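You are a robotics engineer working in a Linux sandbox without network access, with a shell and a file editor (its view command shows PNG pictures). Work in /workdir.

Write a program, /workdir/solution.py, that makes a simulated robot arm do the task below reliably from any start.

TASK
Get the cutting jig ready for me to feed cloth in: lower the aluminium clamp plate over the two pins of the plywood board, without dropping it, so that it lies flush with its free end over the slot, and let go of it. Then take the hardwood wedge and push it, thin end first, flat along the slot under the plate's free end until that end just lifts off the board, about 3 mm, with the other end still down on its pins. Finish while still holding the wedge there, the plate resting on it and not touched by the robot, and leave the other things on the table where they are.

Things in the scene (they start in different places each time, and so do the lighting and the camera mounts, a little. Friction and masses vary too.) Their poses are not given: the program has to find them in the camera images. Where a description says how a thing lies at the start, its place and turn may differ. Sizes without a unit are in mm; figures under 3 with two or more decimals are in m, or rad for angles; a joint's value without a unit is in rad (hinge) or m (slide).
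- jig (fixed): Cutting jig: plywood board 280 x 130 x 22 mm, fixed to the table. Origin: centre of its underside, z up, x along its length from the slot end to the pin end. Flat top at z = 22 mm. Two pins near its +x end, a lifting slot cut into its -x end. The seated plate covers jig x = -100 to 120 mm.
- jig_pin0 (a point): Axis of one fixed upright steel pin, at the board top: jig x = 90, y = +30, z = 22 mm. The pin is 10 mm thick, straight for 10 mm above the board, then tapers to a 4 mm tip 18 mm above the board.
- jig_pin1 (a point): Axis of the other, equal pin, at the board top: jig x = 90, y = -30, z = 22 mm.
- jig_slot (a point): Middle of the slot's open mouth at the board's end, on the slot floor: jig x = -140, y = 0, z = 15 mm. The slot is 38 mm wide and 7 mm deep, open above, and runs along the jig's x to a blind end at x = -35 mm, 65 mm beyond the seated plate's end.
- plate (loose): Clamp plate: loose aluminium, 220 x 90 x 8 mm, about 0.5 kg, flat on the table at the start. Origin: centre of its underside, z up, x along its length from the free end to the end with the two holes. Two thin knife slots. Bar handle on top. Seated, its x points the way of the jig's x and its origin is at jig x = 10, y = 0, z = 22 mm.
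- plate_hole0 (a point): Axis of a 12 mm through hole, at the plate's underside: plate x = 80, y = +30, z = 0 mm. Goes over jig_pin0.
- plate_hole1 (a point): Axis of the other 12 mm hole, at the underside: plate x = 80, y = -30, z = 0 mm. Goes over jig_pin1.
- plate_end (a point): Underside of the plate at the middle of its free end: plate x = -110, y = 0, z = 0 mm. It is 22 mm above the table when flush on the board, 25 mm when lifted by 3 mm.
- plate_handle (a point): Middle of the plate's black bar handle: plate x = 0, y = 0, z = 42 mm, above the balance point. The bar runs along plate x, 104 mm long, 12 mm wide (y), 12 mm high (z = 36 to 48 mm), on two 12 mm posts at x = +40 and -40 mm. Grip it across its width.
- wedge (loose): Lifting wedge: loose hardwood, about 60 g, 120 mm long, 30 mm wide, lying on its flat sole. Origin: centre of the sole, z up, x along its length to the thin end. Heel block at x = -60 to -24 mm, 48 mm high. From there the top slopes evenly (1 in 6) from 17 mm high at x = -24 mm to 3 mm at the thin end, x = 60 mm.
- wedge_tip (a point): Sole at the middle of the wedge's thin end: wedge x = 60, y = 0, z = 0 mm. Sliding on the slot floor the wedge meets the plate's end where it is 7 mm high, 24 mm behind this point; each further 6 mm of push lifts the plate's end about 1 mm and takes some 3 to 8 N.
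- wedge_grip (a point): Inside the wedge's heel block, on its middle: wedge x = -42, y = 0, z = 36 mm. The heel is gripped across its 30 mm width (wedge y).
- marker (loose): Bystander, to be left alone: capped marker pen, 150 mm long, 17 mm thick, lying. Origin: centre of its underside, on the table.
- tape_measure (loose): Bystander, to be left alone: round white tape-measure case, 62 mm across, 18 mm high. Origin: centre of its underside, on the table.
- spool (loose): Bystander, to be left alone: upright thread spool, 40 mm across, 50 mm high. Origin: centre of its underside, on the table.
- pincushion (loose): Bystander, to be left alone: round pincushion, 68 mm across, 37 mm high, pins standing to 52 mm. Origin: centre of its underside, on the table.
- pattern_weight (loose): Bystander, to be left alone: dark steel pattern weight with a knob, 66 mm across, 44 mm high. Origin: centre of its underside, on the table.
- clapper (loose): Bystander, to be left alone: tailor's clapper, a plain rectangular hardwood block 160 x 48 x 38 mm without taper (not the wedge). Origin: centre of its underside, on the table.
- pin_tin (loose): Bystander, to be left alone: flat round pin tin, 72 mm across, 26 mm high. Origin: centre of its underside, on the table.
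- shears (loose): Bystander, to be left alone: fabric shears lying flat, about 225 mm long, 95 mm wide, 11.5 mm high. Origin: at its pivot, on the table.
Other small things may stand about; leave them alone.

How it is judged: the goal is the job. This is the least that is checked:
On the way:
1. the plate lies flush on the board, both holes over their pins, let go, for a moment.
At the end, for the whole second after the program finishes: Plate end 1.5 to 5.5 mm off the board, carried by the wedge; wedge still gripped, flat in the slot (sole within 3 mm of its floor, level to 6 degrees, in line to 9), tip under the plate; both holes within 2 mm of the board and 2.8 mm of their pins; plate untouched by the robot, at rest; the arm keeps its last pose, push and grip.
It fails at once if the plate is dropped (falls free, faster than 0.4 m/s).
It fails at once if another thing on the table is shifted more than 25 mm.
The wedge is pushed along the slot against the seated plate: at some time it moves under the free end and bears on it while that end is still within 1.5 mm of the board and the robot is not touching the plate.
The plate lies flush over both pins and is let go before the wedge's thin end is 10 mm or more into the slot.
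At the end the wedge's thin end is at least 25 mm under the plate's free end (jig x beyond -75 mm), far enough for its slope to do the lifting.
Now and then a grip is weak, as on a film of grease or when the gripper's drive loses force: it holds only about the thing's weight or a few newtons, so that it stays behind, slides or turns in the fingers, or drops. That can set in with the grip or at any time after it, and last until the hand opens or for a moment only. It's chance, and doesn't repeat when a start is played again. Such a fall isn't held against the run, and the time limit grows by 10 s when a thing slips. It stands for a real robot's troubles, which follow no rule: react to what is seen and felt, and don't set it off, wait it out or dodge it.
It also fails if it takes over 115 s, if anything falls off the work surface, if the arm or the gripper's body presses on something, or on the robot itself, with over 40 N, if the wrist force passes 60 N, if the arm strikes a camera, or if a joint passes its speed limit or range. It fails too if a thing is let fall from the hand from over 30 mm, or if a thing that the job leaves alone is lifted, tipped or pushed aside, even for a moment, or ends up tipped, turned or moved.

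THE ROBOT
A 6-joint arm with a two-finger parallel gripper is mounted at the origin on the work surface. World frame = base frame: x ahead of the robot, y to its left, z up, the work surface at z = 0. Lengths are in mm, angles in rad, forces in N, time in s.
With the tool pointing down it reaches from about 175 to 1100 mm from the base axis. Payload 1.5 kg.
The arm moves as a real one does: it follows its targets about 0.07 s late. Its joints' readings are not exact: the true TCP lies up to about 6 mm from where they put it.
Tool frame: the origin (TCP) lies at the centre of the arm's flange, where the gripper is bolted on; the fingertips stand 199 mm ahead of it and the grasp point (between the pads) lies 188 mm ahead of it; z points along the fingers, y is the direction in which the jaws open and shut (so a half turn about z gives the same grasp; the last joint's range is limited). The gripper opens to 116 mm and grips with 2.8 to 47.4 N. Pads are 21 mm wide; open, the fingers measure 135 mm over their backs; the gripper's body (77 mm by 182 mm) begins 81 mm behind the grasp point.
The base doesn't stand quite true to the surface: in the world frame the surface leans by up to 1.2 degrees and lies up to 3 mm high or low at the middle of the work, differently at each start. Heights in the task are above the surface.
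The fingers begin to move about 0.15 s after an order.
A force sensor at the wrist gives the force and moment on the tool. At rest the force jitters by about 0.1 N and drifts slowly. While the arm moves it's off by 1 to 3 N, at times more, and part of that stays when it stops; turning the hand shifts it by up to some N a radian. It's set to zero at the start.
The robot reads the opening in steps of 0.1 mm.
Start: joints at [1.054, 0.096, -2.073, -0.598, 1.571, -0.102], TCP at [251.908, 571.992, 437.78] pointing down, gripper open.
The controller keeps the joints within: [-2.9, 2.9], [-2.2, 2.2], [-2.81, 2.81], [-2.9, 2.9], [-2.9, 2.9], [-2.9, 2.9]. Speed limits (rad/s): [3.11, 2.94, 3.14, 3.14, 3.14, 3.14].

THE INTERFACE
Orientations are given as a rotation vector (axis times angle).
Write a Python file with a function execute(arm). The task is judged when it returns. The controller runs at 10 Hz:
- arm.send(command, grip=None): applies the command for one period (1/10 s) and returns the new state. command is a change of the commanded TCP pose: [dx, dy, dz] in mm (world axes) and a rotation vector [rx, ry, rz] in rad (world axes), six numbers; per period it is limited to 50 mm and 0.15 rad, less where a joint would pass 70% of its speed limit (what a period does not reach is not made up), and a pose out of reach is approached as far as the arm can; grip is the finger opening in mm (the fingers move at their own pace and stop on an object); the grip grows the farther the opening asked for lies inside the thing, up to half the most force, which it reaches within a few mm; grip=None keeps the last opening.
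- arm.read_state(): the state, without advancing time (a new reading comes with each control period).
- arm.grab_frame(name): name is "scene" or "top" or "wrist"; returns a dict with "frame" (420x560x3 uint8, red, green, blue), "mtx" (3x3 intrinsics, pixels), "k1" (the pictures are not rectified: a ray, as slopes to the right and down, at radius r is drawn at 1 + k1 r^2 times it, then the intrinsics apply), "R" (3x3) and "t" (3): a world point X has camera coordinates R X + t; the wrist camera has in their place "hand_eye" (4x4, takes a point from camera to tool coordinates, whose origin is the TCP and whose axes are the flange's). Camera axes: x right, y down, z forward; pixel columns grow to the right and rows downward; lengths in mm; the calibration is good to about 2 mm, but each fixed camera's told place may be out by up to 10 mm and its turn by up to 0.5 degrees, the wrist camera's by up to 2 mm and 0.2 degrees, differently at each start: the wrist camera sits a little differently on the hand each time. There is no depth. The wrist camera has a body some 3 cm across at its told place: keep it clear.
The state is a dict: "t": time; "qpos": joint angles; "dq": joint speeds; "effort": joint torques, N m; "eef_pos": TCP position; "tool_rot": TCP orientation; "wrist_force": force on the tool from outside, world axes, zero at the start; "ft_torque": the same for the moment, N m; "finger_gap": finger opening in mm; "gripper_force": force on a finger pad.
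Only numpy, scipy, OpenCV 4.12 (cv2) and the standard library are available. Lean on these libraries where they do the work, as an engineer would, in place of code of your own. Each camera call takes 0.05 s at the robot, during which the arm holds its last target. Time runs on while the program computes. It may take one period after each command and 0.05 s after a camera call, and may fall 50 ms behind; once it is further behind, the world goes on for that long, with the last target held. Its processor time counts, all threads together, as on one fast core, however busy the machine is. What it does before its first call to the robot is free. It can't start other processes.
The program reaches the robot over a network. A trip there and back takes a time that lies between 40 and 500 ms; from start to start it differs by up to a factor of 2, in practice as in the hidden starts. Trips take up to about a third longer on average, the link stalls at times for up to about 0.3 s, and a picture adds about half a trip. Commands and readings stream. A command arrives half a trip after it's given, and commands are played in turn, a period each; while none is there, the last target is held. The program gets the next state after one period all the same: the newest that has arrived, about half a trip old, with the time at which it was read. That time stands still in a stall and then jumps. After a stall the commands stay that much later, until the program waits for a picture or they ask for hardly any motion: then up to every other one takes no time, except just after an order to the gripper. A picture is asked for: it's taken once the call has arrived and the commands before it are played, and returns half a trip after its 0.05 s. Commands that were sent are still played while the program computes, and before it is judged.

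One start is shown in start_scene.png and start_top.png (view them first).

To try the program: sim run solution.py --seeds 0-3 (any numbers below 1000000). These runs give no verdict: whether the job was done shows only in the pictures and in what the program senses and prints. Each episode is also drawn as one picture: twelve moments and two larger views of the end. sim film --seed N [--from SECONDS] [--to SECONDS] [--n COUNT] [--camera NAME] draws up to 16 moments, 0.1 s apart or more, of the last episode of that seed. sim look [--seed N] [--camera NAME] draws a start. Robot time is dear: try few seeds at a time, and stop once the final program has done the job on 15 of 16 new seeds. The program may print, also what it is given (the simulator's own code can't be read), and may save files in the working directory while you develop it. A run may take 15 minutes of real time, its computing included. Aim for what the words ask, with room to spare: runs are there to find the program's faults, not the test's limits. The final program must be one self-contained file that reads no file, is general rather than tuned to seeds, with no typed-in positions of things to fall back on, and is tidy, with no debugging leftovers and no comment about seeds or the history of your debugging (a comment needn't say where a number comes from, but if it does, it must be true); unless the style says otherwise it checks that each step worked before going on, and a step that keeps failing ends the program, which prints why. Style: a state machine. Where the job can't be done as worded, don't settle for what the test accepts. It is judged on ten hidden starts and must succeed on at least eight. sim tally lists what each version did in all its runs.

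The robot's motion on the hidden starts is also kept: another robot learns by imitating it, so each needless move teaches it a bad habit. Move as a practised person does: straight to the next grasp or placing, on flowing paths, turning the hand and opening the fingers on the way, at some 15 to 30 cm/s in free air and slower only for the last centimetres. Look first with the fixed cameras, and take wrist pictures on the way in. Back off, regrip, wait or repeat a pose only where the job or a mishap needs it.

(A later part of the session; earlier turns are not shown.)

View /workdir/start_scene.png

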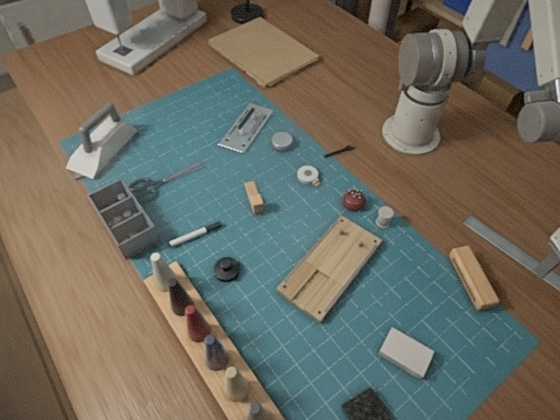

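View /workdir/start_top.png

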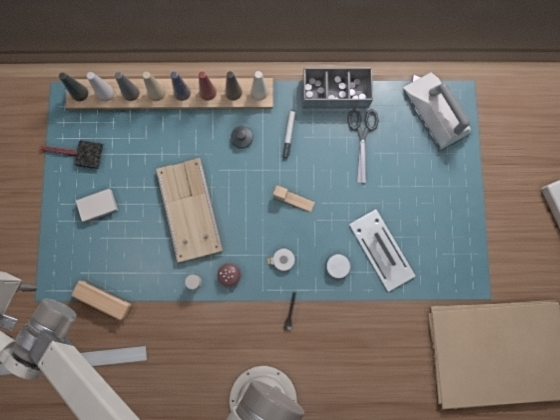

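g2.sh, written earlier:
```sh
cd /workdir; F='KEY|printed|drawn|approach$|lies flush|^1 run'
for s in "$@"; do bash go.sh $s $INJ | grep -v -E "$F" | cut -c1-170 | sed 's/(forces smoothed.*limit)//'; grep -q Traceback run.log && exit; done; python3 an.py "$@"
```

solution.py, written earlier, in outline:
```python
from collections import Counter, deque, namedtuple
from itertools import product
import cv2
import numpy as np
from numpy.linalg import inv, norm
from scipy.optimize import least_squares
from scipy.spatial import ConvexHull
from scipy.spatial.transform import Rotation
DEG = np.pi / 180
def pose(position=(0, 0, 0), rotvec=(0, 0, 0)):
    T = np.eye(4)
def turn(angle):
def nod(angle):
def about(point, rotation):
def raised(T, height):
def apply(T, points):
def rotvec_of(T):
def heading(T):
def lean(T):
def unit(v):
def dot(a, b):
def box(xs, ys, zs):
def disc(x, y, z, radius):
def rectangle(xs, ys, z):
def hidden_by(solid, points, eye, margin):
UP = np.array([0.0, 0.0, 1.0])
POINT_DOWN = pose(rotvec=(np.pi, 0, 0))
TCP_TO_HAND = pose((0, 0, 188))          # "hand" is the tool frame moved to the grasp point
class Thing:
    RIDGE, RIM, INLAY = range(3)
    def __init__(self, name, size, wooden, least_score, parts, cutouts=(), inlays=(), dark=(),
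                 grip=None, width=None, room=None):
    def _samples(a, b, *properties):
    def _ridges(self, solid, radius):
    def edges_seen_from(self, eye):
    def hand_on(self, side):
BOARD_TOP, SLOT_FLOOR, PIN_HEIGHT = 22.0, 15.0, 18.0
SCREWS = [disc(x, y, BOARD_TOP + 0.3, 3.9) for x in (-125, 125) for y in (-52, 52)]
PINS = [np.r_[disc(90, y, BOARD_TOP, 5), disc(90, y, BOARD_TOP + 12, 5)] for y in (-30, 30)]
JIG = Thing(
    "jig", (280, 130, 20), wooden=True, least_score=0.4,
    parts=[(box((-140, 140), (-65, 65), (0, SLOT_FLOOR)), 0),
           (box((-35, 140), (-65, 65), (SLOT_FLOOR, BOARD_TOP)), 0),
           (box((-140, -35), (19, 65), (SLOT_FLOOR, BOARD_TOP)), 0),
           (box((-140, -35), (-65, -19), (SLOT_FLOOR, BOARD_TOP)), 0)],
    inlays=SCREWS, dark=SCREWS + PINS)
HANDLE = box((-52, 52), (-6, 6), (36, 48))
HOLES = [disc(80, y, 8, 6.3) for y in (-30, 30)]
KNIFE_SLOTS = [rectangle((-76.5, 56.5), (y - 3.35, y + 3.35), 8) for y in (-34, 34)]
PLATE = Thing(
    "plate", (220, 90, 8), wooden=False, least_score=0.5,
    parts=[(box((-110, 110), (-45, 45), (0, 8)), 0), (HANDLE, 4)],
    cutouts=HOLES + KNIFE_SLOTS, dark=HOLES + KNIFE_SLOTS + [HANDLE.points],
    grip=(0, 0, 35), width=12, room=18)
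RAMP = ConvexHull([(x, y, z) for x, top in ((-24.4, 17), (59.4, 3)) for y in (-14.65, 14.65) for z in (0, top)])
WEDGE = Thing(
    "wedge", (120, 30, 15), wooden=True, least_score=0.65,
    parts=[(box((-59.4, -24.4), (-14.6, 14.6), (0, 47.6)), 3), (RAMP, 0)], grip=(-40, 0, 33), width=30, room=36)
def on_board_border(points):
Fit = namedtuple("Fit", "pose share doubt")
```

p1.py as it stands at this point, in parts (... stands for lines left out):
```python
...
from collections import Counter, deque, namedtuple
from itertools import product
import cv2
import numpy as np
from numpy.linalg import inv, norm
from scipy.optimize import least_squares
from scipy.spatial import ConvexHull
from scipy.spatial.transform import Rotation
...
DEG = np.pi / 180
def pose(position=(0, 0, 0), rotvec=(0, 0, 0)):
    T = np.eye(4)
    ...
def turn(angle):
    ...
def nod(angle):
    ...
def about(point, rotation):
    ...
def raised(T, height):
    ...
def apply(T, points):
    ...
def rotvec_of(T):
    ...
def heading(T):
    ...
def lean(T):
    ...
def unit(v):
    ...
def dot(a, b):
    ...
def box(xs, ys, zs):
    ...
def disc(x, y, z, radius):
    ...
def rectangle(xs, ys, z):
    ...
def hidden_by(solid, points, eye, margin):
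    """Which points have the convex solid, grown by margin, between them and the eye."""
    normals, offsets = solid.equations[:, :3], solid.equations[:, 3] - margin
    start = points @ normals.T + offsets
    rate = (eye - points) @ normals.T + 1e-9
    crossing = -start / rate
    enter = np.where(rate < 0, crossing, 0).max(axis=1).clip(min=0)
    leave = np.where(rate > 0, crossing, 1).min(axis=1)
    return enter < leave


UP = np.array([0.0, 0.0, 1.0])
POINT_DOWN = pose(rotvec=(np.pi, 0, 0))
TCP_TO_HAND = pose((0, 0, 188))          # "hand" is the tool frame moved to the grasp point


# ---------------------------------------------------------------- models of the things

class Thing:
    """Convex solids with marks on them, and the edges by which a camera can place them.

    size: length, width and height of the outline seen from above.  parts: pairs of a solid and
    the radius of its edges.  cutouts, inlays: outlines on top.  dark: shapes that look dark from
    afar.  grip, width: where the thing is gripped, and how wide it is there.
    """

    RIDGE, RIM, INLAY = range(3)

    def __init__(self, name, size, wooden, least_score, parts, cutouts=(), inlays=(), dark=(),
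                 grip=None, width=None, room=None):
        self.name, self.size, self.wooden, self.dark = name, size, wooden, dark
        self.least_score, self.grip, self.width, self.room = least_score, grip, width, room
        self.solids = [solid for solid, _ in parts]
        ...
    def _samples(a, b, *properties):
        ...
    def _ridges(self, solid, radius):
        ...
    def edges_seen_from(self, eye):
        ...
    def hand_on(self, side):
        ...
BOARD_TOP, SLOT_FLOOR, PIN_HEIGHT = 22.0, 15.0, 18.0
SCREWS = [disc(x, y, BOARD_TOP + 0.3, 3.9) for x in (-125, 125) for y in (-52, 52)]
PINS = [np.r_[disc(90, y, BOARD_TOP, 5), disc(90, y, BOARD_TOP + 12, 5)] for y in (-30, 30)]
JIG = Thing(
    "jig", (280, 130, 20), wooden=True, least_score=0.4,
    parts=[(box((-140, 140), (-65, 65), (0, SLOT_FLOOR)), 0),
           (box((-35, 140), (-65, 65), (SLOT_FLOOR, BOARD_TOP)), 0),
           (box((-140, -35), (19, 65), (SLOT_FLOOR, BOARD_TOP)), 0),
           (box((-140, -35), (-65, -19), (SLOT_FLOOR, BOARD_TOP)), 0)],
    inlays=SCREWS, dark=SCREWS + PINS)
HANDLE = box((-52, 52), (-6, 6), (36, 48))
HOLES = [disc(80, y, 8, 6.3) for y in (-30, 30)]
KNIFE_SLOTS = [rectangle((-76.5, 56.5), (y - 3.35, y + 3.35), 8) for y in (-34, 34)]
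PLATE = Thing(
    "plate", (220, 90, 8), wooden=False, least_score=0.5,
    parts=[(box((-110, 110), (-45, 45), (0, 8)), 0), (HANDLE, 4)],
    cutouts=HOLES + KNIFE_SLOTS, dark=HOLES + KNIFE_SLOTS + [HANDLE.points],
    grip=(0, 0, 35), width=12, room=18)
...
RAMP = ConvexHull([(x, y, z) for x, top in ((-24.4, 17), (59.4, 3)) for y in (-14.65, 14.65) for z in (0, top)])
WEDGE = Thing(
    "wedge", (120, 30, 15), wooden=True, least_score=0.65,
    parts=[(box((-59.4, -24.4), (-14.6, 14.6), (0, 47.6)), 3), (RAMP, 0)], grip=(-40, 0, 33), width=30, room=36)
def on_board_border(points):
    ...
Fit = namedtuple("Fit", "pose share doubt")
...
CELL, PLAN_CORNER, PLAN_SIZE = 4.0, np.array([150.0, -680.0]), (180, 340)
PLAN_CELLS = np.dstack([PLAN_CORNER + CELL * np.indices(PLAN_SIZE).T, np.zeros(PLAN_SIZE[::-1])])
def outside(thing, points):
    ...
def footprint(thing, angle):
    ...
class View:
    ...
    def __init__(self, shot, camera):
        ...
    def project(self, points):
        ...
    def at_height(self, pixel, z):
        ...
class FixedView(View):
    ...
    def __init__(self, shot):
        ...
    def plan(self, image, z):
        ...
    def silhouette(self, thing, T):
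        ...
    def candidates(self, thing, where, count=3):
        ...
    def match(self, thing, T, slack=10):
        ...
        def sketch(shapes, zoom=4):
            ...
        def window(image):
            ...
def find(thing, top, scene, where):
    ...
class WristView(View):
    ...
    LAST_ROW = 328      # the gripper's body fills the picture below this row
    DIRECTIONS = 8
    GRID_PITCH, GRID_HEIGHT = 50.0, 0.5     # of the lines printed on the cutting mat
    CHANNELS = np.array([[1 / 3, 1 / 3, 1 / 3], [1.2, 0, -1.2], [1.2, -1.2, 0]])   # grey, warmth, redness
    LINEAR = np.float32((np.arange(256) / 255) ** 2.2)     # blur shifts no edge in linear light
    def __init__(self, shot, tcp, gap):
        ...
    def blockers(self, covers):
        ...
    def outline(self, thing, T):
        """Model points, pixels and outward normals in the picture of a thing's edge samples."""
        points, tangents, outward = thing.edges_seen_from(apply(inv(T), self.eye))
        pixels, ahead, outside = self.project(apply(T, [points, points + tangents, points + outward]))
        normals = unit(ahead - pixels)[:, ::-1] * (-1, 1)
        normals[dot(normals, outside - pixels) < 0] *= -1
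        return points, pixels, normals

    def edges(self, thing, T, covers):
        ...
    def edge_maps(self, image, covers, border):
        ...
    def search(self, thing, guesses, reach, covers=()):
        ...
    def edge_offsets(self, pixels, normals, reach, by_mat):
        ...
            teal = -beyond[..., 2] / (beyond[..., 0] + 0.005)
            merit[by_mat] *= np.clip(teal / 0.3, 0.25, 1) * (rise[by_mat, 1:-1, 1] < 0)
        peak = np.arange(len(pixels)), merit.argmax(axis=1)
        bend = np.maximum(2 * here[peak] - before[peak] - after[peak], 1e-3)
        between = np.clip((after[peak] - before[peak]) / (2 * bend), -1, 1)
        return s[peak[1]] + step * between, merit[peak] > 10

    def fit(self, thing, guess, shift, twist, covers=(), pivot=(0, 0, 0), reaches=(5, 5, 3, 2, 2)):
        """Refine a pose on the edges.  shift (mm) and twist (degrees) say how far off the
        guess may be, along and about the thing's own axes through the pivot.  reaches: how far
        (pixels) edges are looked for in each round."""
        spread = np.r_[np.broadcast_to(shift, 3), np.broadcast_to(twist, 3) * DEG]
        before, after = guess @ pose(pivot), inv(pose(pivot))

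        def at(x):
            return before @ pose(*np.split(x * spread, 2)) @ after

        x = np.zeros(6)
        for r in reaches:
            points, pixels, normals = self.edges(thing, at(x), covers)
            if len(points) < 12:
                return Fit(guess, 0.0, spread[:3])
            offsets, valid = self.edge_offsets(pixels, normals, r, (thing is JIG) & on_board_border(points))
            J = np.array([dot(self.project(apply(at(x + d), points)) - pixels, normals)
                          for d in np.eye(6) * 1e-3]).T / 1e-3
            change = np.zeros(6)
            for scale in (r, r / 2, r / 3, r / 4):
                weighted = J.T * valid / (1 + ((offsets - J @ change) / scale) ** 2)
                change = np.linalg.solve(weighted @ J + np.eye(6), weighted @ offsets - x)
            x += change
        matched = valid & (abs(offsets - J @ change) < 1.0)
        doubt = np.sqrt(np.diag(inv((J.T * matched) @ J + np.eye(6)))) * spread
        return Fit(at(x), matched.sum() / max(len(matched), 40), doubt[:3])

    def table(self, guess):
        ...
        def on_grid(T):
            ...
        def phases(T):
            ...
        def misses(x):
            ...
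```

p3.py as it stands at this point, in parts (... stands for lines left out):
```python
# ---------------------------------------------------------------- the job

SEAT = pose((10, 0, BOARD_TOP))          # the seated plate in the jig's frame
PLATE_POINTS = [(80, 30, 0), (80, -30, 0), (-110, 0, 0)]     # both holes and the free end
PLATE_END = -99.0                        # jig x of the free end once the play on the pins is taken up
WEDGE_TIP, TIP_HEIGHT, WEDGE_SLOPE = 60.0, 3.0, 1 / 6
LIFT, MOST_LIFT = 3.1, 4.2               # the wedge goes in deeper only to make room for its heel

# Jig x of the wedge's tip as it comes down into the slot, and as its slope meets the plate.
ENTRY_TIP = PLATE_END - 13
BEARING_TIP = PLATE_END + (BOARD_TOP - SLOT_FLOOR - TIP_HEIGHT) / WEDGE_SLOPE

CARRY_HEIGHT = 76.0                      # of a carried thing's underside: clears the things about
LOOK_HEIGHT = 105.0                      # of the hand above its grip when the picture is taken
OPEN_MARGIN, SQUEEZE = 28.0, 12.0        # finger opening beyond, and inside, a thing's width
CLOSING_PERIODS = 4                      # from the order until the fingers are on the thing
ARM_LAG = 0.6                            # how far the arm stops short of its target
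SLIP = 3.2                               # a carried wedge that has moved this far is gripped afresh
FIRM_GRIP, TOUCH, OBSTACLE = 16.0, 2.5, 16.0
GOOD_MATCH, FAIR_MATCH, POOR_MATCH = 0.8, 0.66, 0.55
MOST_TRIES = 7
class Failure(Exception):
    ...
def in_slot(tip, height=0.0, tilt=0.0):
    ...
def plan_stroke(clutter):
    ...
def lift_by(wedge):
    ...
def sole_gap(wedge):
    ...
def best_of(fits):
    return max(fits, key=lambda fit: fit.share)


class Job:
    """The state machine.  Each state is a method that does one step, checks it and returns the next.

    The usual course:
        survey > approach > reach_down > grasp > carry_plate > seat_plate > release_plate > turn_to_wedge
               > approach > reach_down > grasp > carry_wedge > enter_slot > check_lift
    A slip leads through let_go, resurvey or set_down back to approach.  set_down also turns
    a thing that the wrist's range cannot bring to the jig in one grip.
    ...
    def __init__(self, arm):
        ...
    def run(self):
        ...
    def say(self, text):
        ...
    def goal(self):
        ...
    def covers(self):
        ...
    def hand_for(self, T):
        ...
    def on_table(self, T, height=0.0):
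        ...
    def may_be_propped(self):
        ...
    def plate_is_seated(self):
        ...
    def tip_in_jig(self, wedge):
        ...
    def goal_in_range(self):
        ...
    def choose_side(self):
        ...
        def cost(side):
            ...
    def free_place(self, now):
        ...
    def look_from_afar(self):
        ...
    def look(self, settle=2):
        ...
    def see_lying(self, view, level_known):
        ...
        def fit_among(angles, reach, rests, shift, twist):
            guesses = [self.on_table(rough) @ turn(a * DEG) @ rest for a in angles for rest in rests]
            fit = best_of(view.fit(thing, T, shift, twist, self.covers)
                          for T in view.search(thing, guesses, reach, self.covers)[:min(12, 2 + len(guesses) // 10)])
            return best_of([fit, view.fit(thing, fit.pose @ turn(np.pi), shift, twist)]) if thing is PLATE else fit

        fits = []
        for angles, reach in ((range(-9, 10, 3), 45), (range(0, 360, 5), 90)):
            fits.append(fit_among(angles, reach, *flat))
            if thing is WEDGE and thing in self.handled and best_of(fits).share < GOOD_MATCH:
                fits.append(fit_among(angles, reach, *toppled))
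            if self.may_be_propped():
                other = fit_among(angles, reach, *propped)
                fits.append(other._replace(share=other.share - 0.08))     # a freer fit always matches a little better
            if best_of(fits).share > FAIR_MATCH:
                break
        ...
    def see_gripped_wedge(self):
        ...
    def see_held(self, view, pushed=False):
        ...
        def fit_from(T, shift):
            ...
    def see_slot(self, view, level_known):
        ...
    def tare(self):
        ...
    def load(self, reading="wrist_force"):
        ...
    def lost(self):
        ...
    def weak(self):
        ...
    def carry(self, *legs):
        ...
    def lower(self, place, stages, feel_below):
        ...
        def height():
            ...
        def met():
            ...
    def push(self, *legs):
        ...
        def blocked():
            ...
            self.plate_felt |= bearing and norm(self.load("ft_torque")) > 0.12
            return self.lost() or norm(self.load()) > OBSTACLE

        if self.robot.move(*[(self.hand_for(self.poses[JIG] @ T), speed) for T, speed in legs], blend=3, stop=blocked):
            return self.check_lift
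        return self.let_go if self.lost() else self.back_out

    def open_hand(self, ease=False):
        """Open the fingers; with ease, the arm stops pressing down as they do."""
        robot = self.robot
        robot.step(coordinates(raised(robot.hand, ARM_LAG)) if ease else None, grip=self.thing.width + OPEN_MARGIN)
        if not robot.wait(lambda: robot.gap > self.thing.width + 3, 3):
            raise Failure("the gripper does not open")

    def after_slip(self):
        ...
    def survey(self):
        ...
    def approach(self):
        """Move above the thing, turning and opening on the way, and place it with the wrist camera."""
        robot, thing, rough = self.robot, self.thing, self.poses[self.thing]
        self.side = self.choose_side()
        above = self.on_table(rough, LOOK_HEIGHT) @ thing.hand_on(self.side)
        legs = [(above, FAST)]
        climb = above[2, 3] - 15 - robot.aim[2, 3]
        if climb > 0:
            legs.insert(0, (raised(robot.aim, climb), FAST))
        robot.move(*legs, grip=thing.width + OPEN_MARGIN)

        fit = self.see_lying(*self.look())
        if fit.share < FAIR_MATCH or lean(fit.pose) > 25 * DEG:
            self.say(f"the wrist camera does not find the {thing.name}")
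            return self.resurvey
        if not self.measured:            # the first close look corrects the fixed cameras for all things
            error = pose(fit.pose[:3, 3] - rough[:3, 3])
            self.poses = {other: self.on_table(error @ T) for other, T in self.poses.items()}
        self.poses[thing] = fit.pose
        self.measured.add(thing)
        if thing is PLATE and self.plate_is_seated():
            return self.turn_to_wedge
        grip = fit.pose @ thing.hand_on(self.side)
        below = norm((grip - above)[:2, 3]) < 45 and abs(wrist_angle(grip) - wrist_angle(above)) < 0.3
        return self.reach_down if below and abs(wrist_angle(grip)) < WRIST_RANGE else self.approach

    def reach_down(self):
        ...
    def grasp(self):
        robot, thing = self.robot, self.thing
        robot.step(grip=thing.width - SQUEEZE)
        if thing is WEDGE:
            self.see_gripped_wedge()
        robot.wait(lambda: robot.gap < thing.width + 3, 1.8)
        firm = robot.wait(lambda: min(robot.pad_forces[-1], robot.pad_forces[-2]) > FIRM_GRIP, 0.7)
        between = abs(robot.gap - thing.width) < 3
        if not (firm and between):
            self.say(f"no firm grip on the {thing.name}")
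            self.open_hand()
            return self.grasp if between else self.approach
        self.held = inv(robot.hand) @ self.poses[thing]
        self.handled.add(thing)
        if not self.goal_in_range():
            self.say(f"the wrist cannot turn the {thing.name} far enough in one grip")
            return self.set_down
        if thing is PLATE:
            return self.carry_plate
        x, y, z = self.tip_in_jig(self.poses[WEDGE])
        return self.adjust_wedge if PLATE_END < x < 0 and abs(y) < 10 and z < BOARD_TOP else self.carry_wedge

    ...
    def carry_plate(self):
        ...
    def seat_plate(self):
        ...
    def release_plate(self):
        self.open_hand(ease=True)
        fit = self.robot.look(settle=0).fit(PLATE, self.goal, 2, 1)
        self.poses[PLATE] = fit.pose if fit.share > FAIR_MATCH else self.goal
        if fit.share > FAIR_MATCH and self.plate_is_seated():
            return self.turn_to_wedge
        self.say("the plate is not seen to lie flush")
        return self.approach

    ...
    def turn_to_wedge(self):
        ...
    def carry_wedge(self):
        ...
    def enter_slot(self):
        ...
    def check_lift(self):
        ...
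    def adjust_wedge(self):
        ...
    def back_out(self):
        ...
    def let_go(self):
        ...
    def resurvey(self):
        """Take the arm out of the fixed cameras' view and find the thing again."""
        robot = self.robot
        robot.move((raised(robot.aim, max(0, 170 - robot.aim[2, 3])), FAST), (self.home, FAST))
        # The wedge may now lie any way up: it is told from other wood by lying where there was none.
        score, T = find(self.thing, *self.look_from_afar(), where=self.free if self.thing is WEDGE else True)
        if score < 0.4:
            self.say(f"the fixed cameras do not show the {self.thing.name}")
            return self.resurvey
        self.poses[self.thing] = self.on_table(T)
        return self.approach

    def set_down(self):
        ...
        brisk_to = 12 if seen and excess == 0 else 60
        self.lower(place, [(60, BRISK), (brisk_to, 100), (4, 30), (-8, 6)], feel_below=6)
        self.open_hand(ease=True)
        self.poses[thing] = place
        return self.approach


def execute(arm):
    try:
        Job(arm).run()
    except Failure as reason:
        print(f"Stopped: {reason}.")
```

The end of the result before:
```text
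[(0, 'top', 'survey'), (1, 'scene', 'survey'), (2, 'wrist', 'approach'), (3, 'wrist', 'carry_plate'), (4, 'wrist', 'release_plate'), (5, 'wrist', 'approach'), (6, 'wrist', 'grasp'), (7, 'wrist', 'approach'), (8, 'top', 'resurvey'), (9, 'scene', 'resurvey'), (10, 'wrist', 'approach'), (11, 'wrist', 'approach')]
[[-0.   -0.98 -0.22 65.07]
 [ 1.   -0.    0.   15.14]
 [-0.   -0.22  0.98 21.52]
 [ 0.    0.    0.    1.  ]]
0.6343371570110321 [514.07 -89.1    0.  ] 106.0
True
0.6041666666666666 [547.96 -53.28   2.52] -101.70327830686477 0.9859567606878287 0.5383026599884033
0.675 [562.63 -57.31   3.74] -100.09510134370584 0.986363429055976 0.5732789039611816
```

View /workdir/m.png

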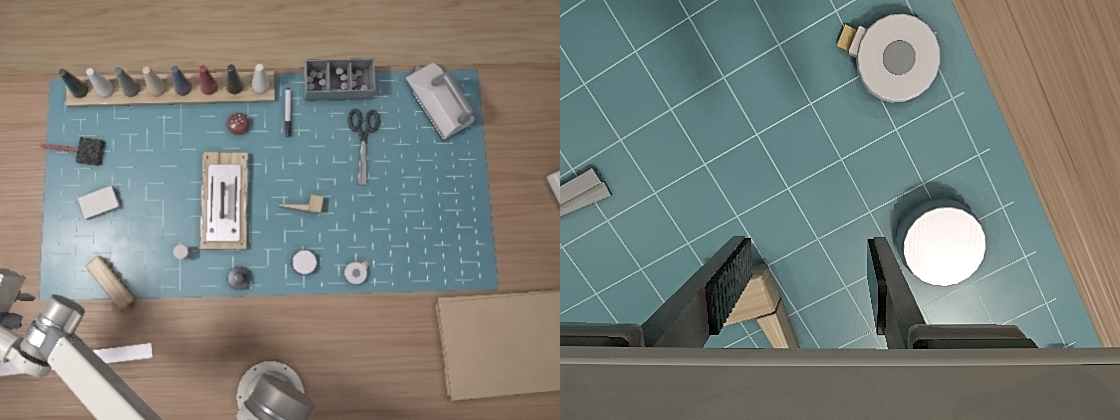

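```bash
cd /workdir && cat > t12.py <<'E'
import pickle,sys,time,glob
from solution import *
np.set_printoptions(precision=2,suppress=True,linewidth=200)
TH={t.name:t for t in (JIG,PLATE,WEDGE)}
for fn in sorted(glob.glob('data/r*.pkl')):
    try: L,S,F=pickle.load(open(fn,'rb'))
    except Exception as e: continue
    out=[]
    for i,s in enumerate(S):
        if s[3]!='approach': continue
        fs=[f for f in F if f[0]==i]
        if not fs: continue
        f=max(fs,key=lambda f:f[3][1]);st=s[2];v=WristView(s[1],pose(st['eef_pos'],st['tool_rot']),st['finger_gap'])
        n=len(v.edges(TH[f[1]],f[3][0],[])[0]);m=len(v.outline(TH[f[1]],f[3][0])[0])
        out.append('%s %.2f %d/%d'%(f[1][0],f[3][1],n,m))
    print(fn,' | '.join(out))
E
python3 t12.py
```

```text
data/r0.pkl p 0.99 264/365 | w 0.97 122/122
data/r1.pkl p 0.97 268/365 | w 0.89 119/119
data/r10.pkl p 0.97 271/365 | w 0.98 106/106
data/r11.pkl p 0.97 247/366 | w 0.93 119/119
data/r12.pkl p 0.98 248/366 | w 0.87 123/123
data/r129.pkl p 0.99 308/371 | w 0.94 119/119
data/r13.pkl p 0.98 274/365 | w 0.96 106/106 | w 0.92 122/122 | w 0.91 119/119
data/r14.pkl p 0.97 267/365 | w 0.93 118/118
data/r15.pkl p 0.93 303/366 | w 0.89 121/121
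data/r16.pkl p 0.94 216/333 | w 0.92 119/119
data/r17.pkl p 0.99 308/365 | w 0.87 119/119
data/r18.pkl p 1.00 312/365 | w 0.92 119/119
data/r181.pkl p 0.97 313/365 | w 0.96 119/119
data/r184.pkl p 0.97 304/366 | w 0.85 119/119
data/r19.pkl p 0.95 310/366 | p 0.92 296/366 | w 0.84 119/119
data/r2.pkl p 0.98 269/373 | w 0.98 121/121
data/r20.pkl p 0.96 266/333 | w 0.87 123/123
data/r21.pkl p 0.97 281/373 | p 0.98 252/366 | w 0.98 121/121
data/r22.pkl p 0.98 250/365 | w 0.95 119/119
data/r23.pkl p 0.98 252/366 | w 0.87 119/119
data/r3.pkl p 0.99 255/365 | w 0.99 106/106 | w 0.87 118/118
data/r30.pkl p 0.95 303/366 | w 0.88 119/119 | w 0.81 119/119 | w 0.90 123/123
data/r31.pkl p 0.97 259/374 | w 0.97 119/119 | w 0.86 110/135 | w 0.98 119/119
data/r32.pkl p 1.00 299/366 | w 0.93 122/122 | w 0.62 37/147 | w 0.85 90/119 | w 0.78 106/106
data/r33.pkl p 0.98 304/365 | p 0.99 297/365 | w 0.82 119/119
data/r34.pkl p 0.99 307/371 | w 0.90 106/106 | w 1.00 102/102
data/r4.pkl p 0.98 313/365 | w 0.97 106/106
data/r5.pkl p 0.98 327/373 | w 0.97 119/119
data/r6.pkl p 0.96 267/373 | w 0.95 102/102
data/r7.pkl p 0.99 321/371 | w 0.98 106/106
data/r8.pkl p 0.96 255/370 | w 0.96 106/106
data/r9.pkl p 0.98 270/365 | w 0.85 119/119 | w 0.94 121/121
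```

```bash
cd /workdir && python3 - <<'E'
p=open('p1.py').read()
p=p.replace('''pivot=(0, 0, 0), reaches=(5, 5, 3, 2, 2)):''','''pivot=(0, 0, 0), reaches=(5, 5, 3, 2, 2), enough=40):''')
p=p.replace('''        (pixels) edges are looked for in each round."""''','''        (pixels) edges are looked for in each round.  enough: edge samples needed for a full share."""''')
p=p.replace("max(len(matched), 40)","max(len(matched), enough)")
p=p.replace('''    size: length, width and height of the outline seen from above.  parts: pairs of a solid and
    the radius of its edges.  cutouts, inlays: outlines on top.  dark: shapes that look dark from
    afar.  grip, width: where the thing is gripped, and how wide it is there.
''','''    size: length, width and height of the outline seen from above.
    least_score: how well the fixed cameras' pictures have to match it.
    parts: pairs of a solid and the radius of its edges.
    cutouts, inlays: outlines on top.  dark: shapes that look dark from afar.
    grip, width: where it is gripped, and how wide it is there.
    room: the bare mat it needs around it when it is set down.
''')
p=p.replace('''        pixels, ahead, outside = self.project(apply(T, [points, points + tangents, points + outward]))''','''        pixels, ahead, beside = self.project(apply(T, [points, points + tangents, points + outward]))''').replace("dot(normals, outside - pixels)","dot(normals, beside - pixels)")
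open('p1.py','w').write(p)
p=open('p3.py').read()
p=p.replace("view.fit(thing, T, shift, twist, self.covers)\n","view.fit(thing, T, shift, twist, self.covers, enough=80)\n")
p=p.replace('''            if best_of(fits).share > FAIR_MATCH:
                break''','''            if best_of(fits).share > GOOD_MATCH:
                break''')
p=p.replace('''        if fit.share < FAIR_MATCH or lean(fit.pose) > 25 * DEG:
''','''        toppled = thing is WEDGE and abs(fit.pose[2, 1]) > 0.99
        if fit.share < (FAIR_MATCH + GOOD_MATCH) / 2 or (lean(fit.pose) > 25 * DEG and not toppled):
''')
p=p.replace('''            return self.turn_to_wedge
        grip = fit.pose''','''            return self.turn_to_wedge
        if toppled:
            return self.right_wedge
        grip = fit.pose''')
p=p.replace('''        robot = self.robot
        robot.step(coordinates(raised(robot.hand, ARM_LAG)) if ease else None, grip=self.thing.width + OPEN_MARGIN)
        if not robot.wait(lambda: robot.gap > self.thing.width + 3, 3):''','''        robot, width = self.robot, width or self.thing.width
        robot.step(coordinates(raised(robot.hand, ARM_LAG)) if ease else None, grip=width + OPEN_MARGIN)
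        if not robot.wait(lambda: robot.gap > width + 3, 3):''').replace("def open_hand(self, ease=False):","def open_hand(self, ease=False, width=None):")
p=p.replace("WEDGE_TIP, TIP_HEIGHT, WEDGE_SLOPE = 60.0, 3.0, 1 / 6","WEDGE_TIP, TIP_HEIGHT, WEDGE_SLOPE, HEEL_LENGTH = 60.0, 3.0, 1 / 6, 36.0")
p=p.replace('''

def execute(arm):''','''
    def right_wedge(self):
        """Roll a wedge that lies on its side back onto its sole, with a slanted grip along its heel."""
        self.say("the wedge lies on its side")
        robot, wedge = self.robot, self.poses[WEDGE]
        up = np.sign(wedge[2, 1])
        heel = wedge @ pose((-42, 6 * up, 36), (-50 * DEG * up, 0, 0))
        grip = min((heel @ turn(a * DEG) @ POINT_DOWN for a in (-90, 90)), key=lambda T: abs(wrist_angle(T)))
        place = self.on_table(wedge @ pose((0, 0, 24)))
        robot.move((raised(grip, 75), FAST), grip=HEEL_LENGTH + OPEN_MARGIN)
        self.tare()
        if robot.move((raised(grip, 25), BRISK), (grip, 50), stop=lambda: norm(self.load()) > OBSTACLE):
            robot.step(grip=HEEL_LENGTH - SQUEEZE)
            if robot.wait(lambda: min(robot.pad_forces) > FIRM_GRIP, 2.5) and abs(robot.gap - HEEL_LENGTH) < 3:
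                self.held, self.poses[WEDGE] = inv(robot.hand) @ wedge, place
                if robot.move(*[(self.hand_for(raised(T, 20)), BRISK) for T in (wedge, place)], stop=self.lost):
                    self.lower(place, [(4, 40), (-6, 6)], feel_below=4)
            self.open_hand(ease=True, width=HEEL_LENGTH)
        return self.approach


def execute(arm):''')
p=p.replace('''    A slip leads through let_go, resurvey or set_down back to approach.  set_down also turns
    a thing that the wrist's range cannot bring to the jig in one grip.''','''    A slip leads through set_down, let_go, resurvey or right_wedge back to approach; set_down also
    turns a thing that the wrist's range cannot bring to the jig in one grip.  adjust_wedge and
    back_out mend a stroke that did not give the lift.''')
open('p3.py','w').write(p)
E
cat inj.py; grep -n "inj\|mk " ~/.bash_history 2>/dev/null | tail -3; python3 - <<'E'
import pickle
L,S,F=pickle.load(open('/workdir/data/r32.pkl','rb'))
print([(i,round(l[2]['finger_gap'],1)) for i,l in enumerate([l for l in L if l[0]=='carry_wedge'])])
E
```

```text
_s=Log.send;_n=[0]
def send(s,c,grip=None):
    if s.tag=='enter_slot':
        _n[0]+=1
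        if _n[0]==16: grip=s.job.thing.width+1.5
        if _n[0]==16+11: grip=s.job.thing.width-12
    return _s(s,c,grip)
Log.send=send
[(0, 29.8), (1, 29.8), (2, 29.8), (3, 29.8), (4, 29.8), (5, 29.8), (6, 29.8), (7, 29.8), (8, 29.8), (9, 29.8), (10, 29.8), (11, 30.4), (12, 33.5), (13, 33.9), (14, 34.0), (15, 34.0), (16, 34.0)]
```

```bash
cd /workdir && source mk.sh; export INJ=inj.py; mk carry_wedge 8 4 12; bash g2.sh 32; grep -i drawn run.log
```

```text
seed 32: stopped at 45.28 s: the force at the wrist passed 60 N (45.28 s, 2.0 s of it while the program computed)
  peaks : {'wrist_N': 65.54, 'joint_speed': 0.7}
     11.3 s: the board's end does not show past the plate
     15.9 s: something stands behind the slot: the wedge has to start heel up and level out past it
     22.6 s: the wedge is slipping in the fingers
    22.6 set_down
     30.3 s: the wrist camera does not find the wedge
    30.3 resurvey
    38.5 right_wedge
     38.5 s: the wedge lies on its side
32 {'release_plate': 15, 'right_wedge': 36} q6max 1.55 [('carry_wedge', 22.1, 0.0, 31.3), ('carry_wedge', 22.2, 0.0, 33.9), ('carry_wedge', 22.3, 0.0, 34.0), ('carry_wedge', 22.4, 0.0, 34.0), ('carry_wedge', 22.5, 0.0, 34.0), ('carry_wedge', 22.6, 0.0, 34.0)]  shares p1.00 p0.97 j0.80 p0.97 j0.86 p0.97 w0.93 w0.87 w0.17 w0.25 w0.99
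seed 32 drawn, picture: /workdir/pics/film_78_32.png
```

```bash
cd /workdir && sim film --seed 32 --from 38.5 --to 45.2 --n 12 | tail -1; python3 - <<'E'
import pickle
from solution import *
np.set_printoptions(precision=2,suppress=True,linewidth=200)
L,S,F=pickle.load(open('/workdir/data/r32.pkl','rb'))
for t,q,s in L:
    if t=='right_wedge': print('%.1f'%s['t'],q,(pose(s['eef_pos'],s['tool_rot'])@TCP_TO_HAND)[:3,3],np.array(s['wrist_force']),s['finger_gap'],round(s['gripper_force']))
for f in F:
    if f[1]=='jig':print(f[0],f[3][1],f[3][2])
print([(round(s['t'],1),s['finger_gap']) for t,q,s in L if t=='set_down'])
E
```

```text
picture: /workdir/pics/part_0_32.png
39.1 [459.91 -71.31 141.16  -0.    -0.02   0.84] [460.13 -71.3  141.93] [-0.33 -0.04  0.16] 58.05 0
39.2 [459.57 -71.72 140.84  -0.    -0.02   0.83] [460.15 -71.32 141.95] [-0.39 -0.15 -0.06] 58.05 0
39.3 [458.21 -73.36 139.56  -0.01  -0.04   0.8 ] [460.17 -71.33 141.95] [-0.29 -0.02 -0.22] 58.05 0
39.4 [455.5  -76.64 137.02  -0.02  -0.09   0.73] [462.41 -71.99 143.75] [-0.62  0.15 -0.54] 58.995 0
39.5 [451.77 -81.14 133.51  -0.04  -0.14   0.63] [465.28 -72.88 145.7 ] [-0.01  0.85  0.63] 63.315 0
39.6 [447.7  -86.06 129.69  -0.06  -0.2    0.53] [464.08 -75.38 144.33] [-0.15  0.59 -0.24] 63.99 0
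39.7 [443.63 -90.98 125.87  -0.07  -0.26   0.43] [460.31 -79.46 140.94] [-0.55  0.93  0.17] 63.99 0
39.8 [439.56 -95.89 122.05  -0.09  -0.32   0.33] [456.66 -83.01 137.66] [ 0.02  0.56 -0.26] 63.99 0
39.9 [ 435.49 -100.81  118.23   -0.11   -0.38    0.23] [450.79 -89.18 132.29] [-0.67  0.27  0.21] 63.99 0
40.0 [ 431.41 -105.73  114.41   -0.13   -0.45    0.13] [446.68 -94.24 128.42] [-0.74  0.71 -0.5 ] 63.99 0
40.1 [ 427.34 -110.65  110.59   -0.14   -0.51    0.03] [442.61 -99.3  124.54] [-0.32  0.89  0.49] 63.99 0
40.2 [ 423.27 -115.56  106.76   -0.16   -0.57   -0.08] [ 438.37 -104.28  120.45] [-0.84  0.49 -0.22] 63.99 0
40.3 [ 419.54 -120.07  103.26   -0.18   -0.62   -0.17] [ 434.38 -108.81  116.53] [-1.09  0.65 -0.33] 63.99 0
40.4 [ 416.83 -123.35  100.71   -0.19   -0.66   -0.24] [ 430.69 -112.91  112.8 ] [-0.96  0.4  -0.62] 63.99 0
40.5 [ 415.47 -124.99   99.44   -0.19   -0.68   -0.27] [ 424.56 -117.37  106.85] [-0.06  1.37 -0.37] 63.99 0
40.6 [ 415.13 -125.4    99.12   -0.2    -0.69   -0.28] [ 417.71 -119.66  100.71] [-1.19  0.93 -0.58] 63.99 0
40.7 [ 415.13 -125.4    97.92   -0.2    -0.69   -0.28] [ 414.84 -121.62   97.24] [-1.06  0.78 -0.88] 63.99 0
40.7 [ 415.13 -125.4    93.1    -0.2    -0.69   -0.28] [ 414.84 -121.62   97.24] [-1.06  0.78 -0.88] 63.99 0
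40.7 [ 415.13 -125.4    83.47   -0.2    -0.69   -0.28] [ 414.84 -121.62   97.24] [-1.06  0.78 -0.88] 63.99 0
41.0 [ 415.13 -125.4    70.68   -0.2    -0.69   -0.28] [ 415.78 -124.19   99.18] [-0.67  0.76 -0.56] 63.99 0
41.1 [ 415.13 -125.4    58.4    -0.2    -0.69   -0.28] [ 415.81 -124.67   99.42] [-0.87  0.8  -0.55] 63.99 0
41.2 [ 415.13 -125.4    49.05   -0.2    -0.69   -0.28] [ 416.22 -125.22   97.83] [-0.55  0.82  0.27] 63.99 0
41.3 [ 415.13 -125.4    42.56   -0.2    -0.69   -0.28] [ 416.32 -125.52   87.34] [-0.32  0.93 -0.16] 63.99 0
41.4 [ 415.13 -125.4    37.66   -0.2    -0.69   -0.28] [ 416.11 -125.49   73.85] [-0.42  0.88 -0.84] 63.99 0
41.5 [ 415.13 -125.4    33.15   -0.2    -0.69   -0.28] [ 415.8  -125.36   61.27] [-0.76  0.73 -0.88] 63.99 0
41.6 [ 415.13 -125.4    29.01   -0.2    -0.69   -0.28] [ 415.59 -125.27   49.89] [-0.5   0.66 -0.82] 63.99 0
41.7 [ 415.13 -125.4    26.     -0.2    -0.69   -0.28] [ 415.59 -125.25   44.69] [-0.65  0.55 -0.61] 63.99 0
41.8 [ 415.13 -125.4    24.5    -0.2    -0.69   -0.28] [ 415.61 -125.31   39.92] [-0.59  1.11 -0.71] 63.99 0
41.9 [ 415.13 -125.4    24.12   -0.2    -0.69   -0.28] [ 415.69 -125.4    34.79] [-0.58  0.68 -0.39] 63.99 0
42.0 [ 415.13 -125.4    24.12   -0.2    -0.69   -0.28] [ 415.66 -125.43   31.21] [-0.56  0.78 -0.64] 63.99 0
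42.1 [ 415.13 -125.4    24.12   -0.2    -0.69   -0.28] [ 415.57 -125.41   27.78] [-0.83  0.99 -0.74] 63.99 0
42.2 [ 415.13 -125.4    24.12   -0.2    -0.69   -0.28] [ 415.45 -125.37   25.4 ] [-0.85  0.87 -0.51] 63.99 0
42.3 [ 415.13 -125.4    24.12   -0.2    -0.69   -0.28] [ 415.43 -125.35   25.07] [-1.1   0.72 -0.48] 63.99 0
42.4 [ 415.13 -125.4    24.12   -0.2    -0.69   -0.28] [ 415.44 -125.36   25.1 ] [-1.01  0.86 -0.63] 63.855 0
42.5 [ 415.13 -125.4    24.12   -0.2    -0.69   -0.28] [ 415.42 -125.35   25.09] [-0.72  0.81 -0.66] 53.865 0
42.6 [ 415.13 -125.4    24.12   -0.2    -0.69   -0.28] [ 415.44 -125.36   25.1 ] [-0.76  0.89 -0.53] 43.47 0
42.7 [ 415.13 -125.4    24.12   -0.2    -0.69   -0.28] [ 415.43 -125.36   25.1 ] [-0.71  1.08 -0.33] 35.91 24
42.8 [ 415.13 -125.4    24.12   -0.2    -0.69   -0.28] [ 415.43 -125.35   25.1 ] [-0.72  0.81 -0.17] 35.91 24
42.9 [ 415.13 -125.4    24.12   -0.2    -0.69   -0.28] [ 415.45 -125.35   25.1 ] [-0.75  1.02 -0.27] 35.91 24
43.0 [ 415.13 -125.4    24.12   -0.2    -0.69   -0.28] [ 415.44 -125.36   25.1 ] [-0.91  0.94 -0.11] 35.91 24
43.1 [ 415.15 -125.4    25.44   -0.2    -0.69   -0.28] [ 415.43 -125.36   25.11] [-0.83  0.86 -0.29] 35.91 24
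43.2 [ 415.3  -125.41   29.9    -0.19   -0.68   -0.28] [ 415.43 -125.35   25.11] [-0.62  0.92 -0.3 ] 35.91 24
43.3 [ 415.75 -125.49   36.75   -0.19   -0.65   -0.28] [ 415.43 -125.35   25.11] [-0.54  1.03 -0.38] 35.91 24
43.4 [ 416.61 -125.7    43.07   -0.17   -0.59   -0.28] [ 417.14 -126.37   27.82] [-1.05  0.97 -1.61] 35.91 24
43.5 [ 417.82 -126.03   46.62   -0.14   -0.49   -0.28] [ 417.   -128.28   32.31] [-1.04  0.99 -0.87] 35.91 24
43.6 [ 419.19 -126.42   48.16   -0.11   -0.37   -0.28] [ 416.79 -129.26   37.2 ] [-1.33  0.7  -1.31] 35.91 24
43.7 [ 420.58 -126.82   49.31   -0.07   -0.25   -0.28] [ 418.   -129.61   42.38] [-1.04  0.39 -0.85] 35.91 24
43.8 [ 421.98 -127.22   50.45   -0.04   -0.13   -0.28] [ 420.85 -130.41   47.03] [ 0.3   0.03 -0.59] 35.91 24
43.9 [ 423.37 -127.63   51.59   -0.     -0.01   -0.28] [ 420.2  -129.74   47.12] [-0.71  0.37 -0.99] 35.91 24
44.0 [ 424.77 -128.03   52.73    0.03    0.1    -0.28] [ 420.31 -129.36   44.83] [-1.03  0.57 -0.79] 35.91 24
44.1 [ 426.16 -128.43   53.88    0.07    0.22   -0.28] [ 422.21 -130.07   43.36] [ 0.04  0.73 -0.48] 35.91 24
44.2 [ 427.56 -128.83   55.02    0.1     0.34   -0.28] [ 424.25 -130.71   42.12] [-1.85  0.16 10.87] 35.91 24
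44.3 [ 428.95 -129.23   56.16    0.13    0.46   -0.28] [ 427.76 -131.98   42.74] [-5.69  2.43 26.01] 35.91 24
44.4 [ 430.35 -129.63   57.3     0.17    0.58   -0.28] [ 433.16 -133.73   43.63] [2.31 1.77 9.32] 35.91 24
44.5 [ 431.63 -130.     58.35    0.2     0.69   -0.28] [ 435.22 -134.65   43.72] [ 4.82  0.9  22.39] 35.91 24
44.6 [ 432.56 -130.27   59.11    0.22    0.77   -0.28] [ 437.46 -135.47   43.33] [ 6.53  0.38 25.59] 35.91 24
44.7 [ 433.02 -130.4    59.49    0.23    0.81   -0.28] [ 439.13 -136.17   42.47] [ 8.02 -1.23 30.56] 35.91 24
44.8 [ 433.14 -130.44   59.59    0.24    0.82   -0.28] [ 440.17 -136.72   41.17] [10.03 -1.31 31.46] 35.91 24
44.9 [ 433.14 -130.44   58.61    0.24    0.82   -0.28] [ 440.76 -137.07   40.2 ] [ 8.73 -0.31 34.61] 35.91 24
45.0 [ 433.12 -130.43   55.65    0.24    0.82   -0.28] [ 440.49 -137.05   39.95] [ 9.89 -1.33 29.77] 35.91 24
45.1 [ 440.76 -137.07   40.8     0.2     0.65   -0.29] [ 439.16 -136.75   39.6 ] [ 8.04 -1.12 33.24] 35.91 24
3 0.5825242718446602 [0.87 0.14 0.26]
3 0.7962962962962963 [0.17 0.1  0.23]
3 0.6060606060606061 [0.46 0.15 0.26]
4 0.8585858585858586 [0.19 0.12 0.24]
4 0.8484848484848485 [0.19 0.12 0.24]
4 0.8585858585858586 [0.19 0.12 0.24]
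[(22.7, 34.02), (22.8, 34.02), (22.9, 34.02), (23.0, 34.02), (23.1, 34.02), (23.2, 34.02), (23.3, 34.02), (23.4, 34.02), (24.1, 34.02), (24.2, 34.02), (24.3, 34.02), (24.4, 34.02), (24.5, 34.02), (24.6, 34.02), (24.7, 34.02), (24.8, 34.02), (24.9, 34.02), (25.0, 34.02), (25.1, 34.02), (25.2, 34.02), (25.3, 34.02), (25.4, 34.02), (25.5, 34.02), (25.6, 34.02), (25.7, 34.02), (25.8, 34.02), (25.9, 34.02), (26.0, 34.02), (26.1, 34.02), (26.2, 34.02), (26.3, 34.02), (26.4, 34.02), (26.5, 34.02), (26.6, 34.02), (26.7, 34.02), (26.8, 34.02), (26.9, 34.02), (27.0, 34.02), (27.1, 34.02), (27.2, 34.02), (27.3, 34.02), (27.4, 34.02), (27.5, 34.02), (27.5, 34.02), (27.5, 34.02), (27.8, 34.02), (27.9, 34.02), (28.0, 34.02), (28.1, 34.02), (28.2, 34.02), (28.3, 34.02), (28.4, 34.02), (28.5, 34.02), (28.6, 34.02), (28.7, 34.02)]
```

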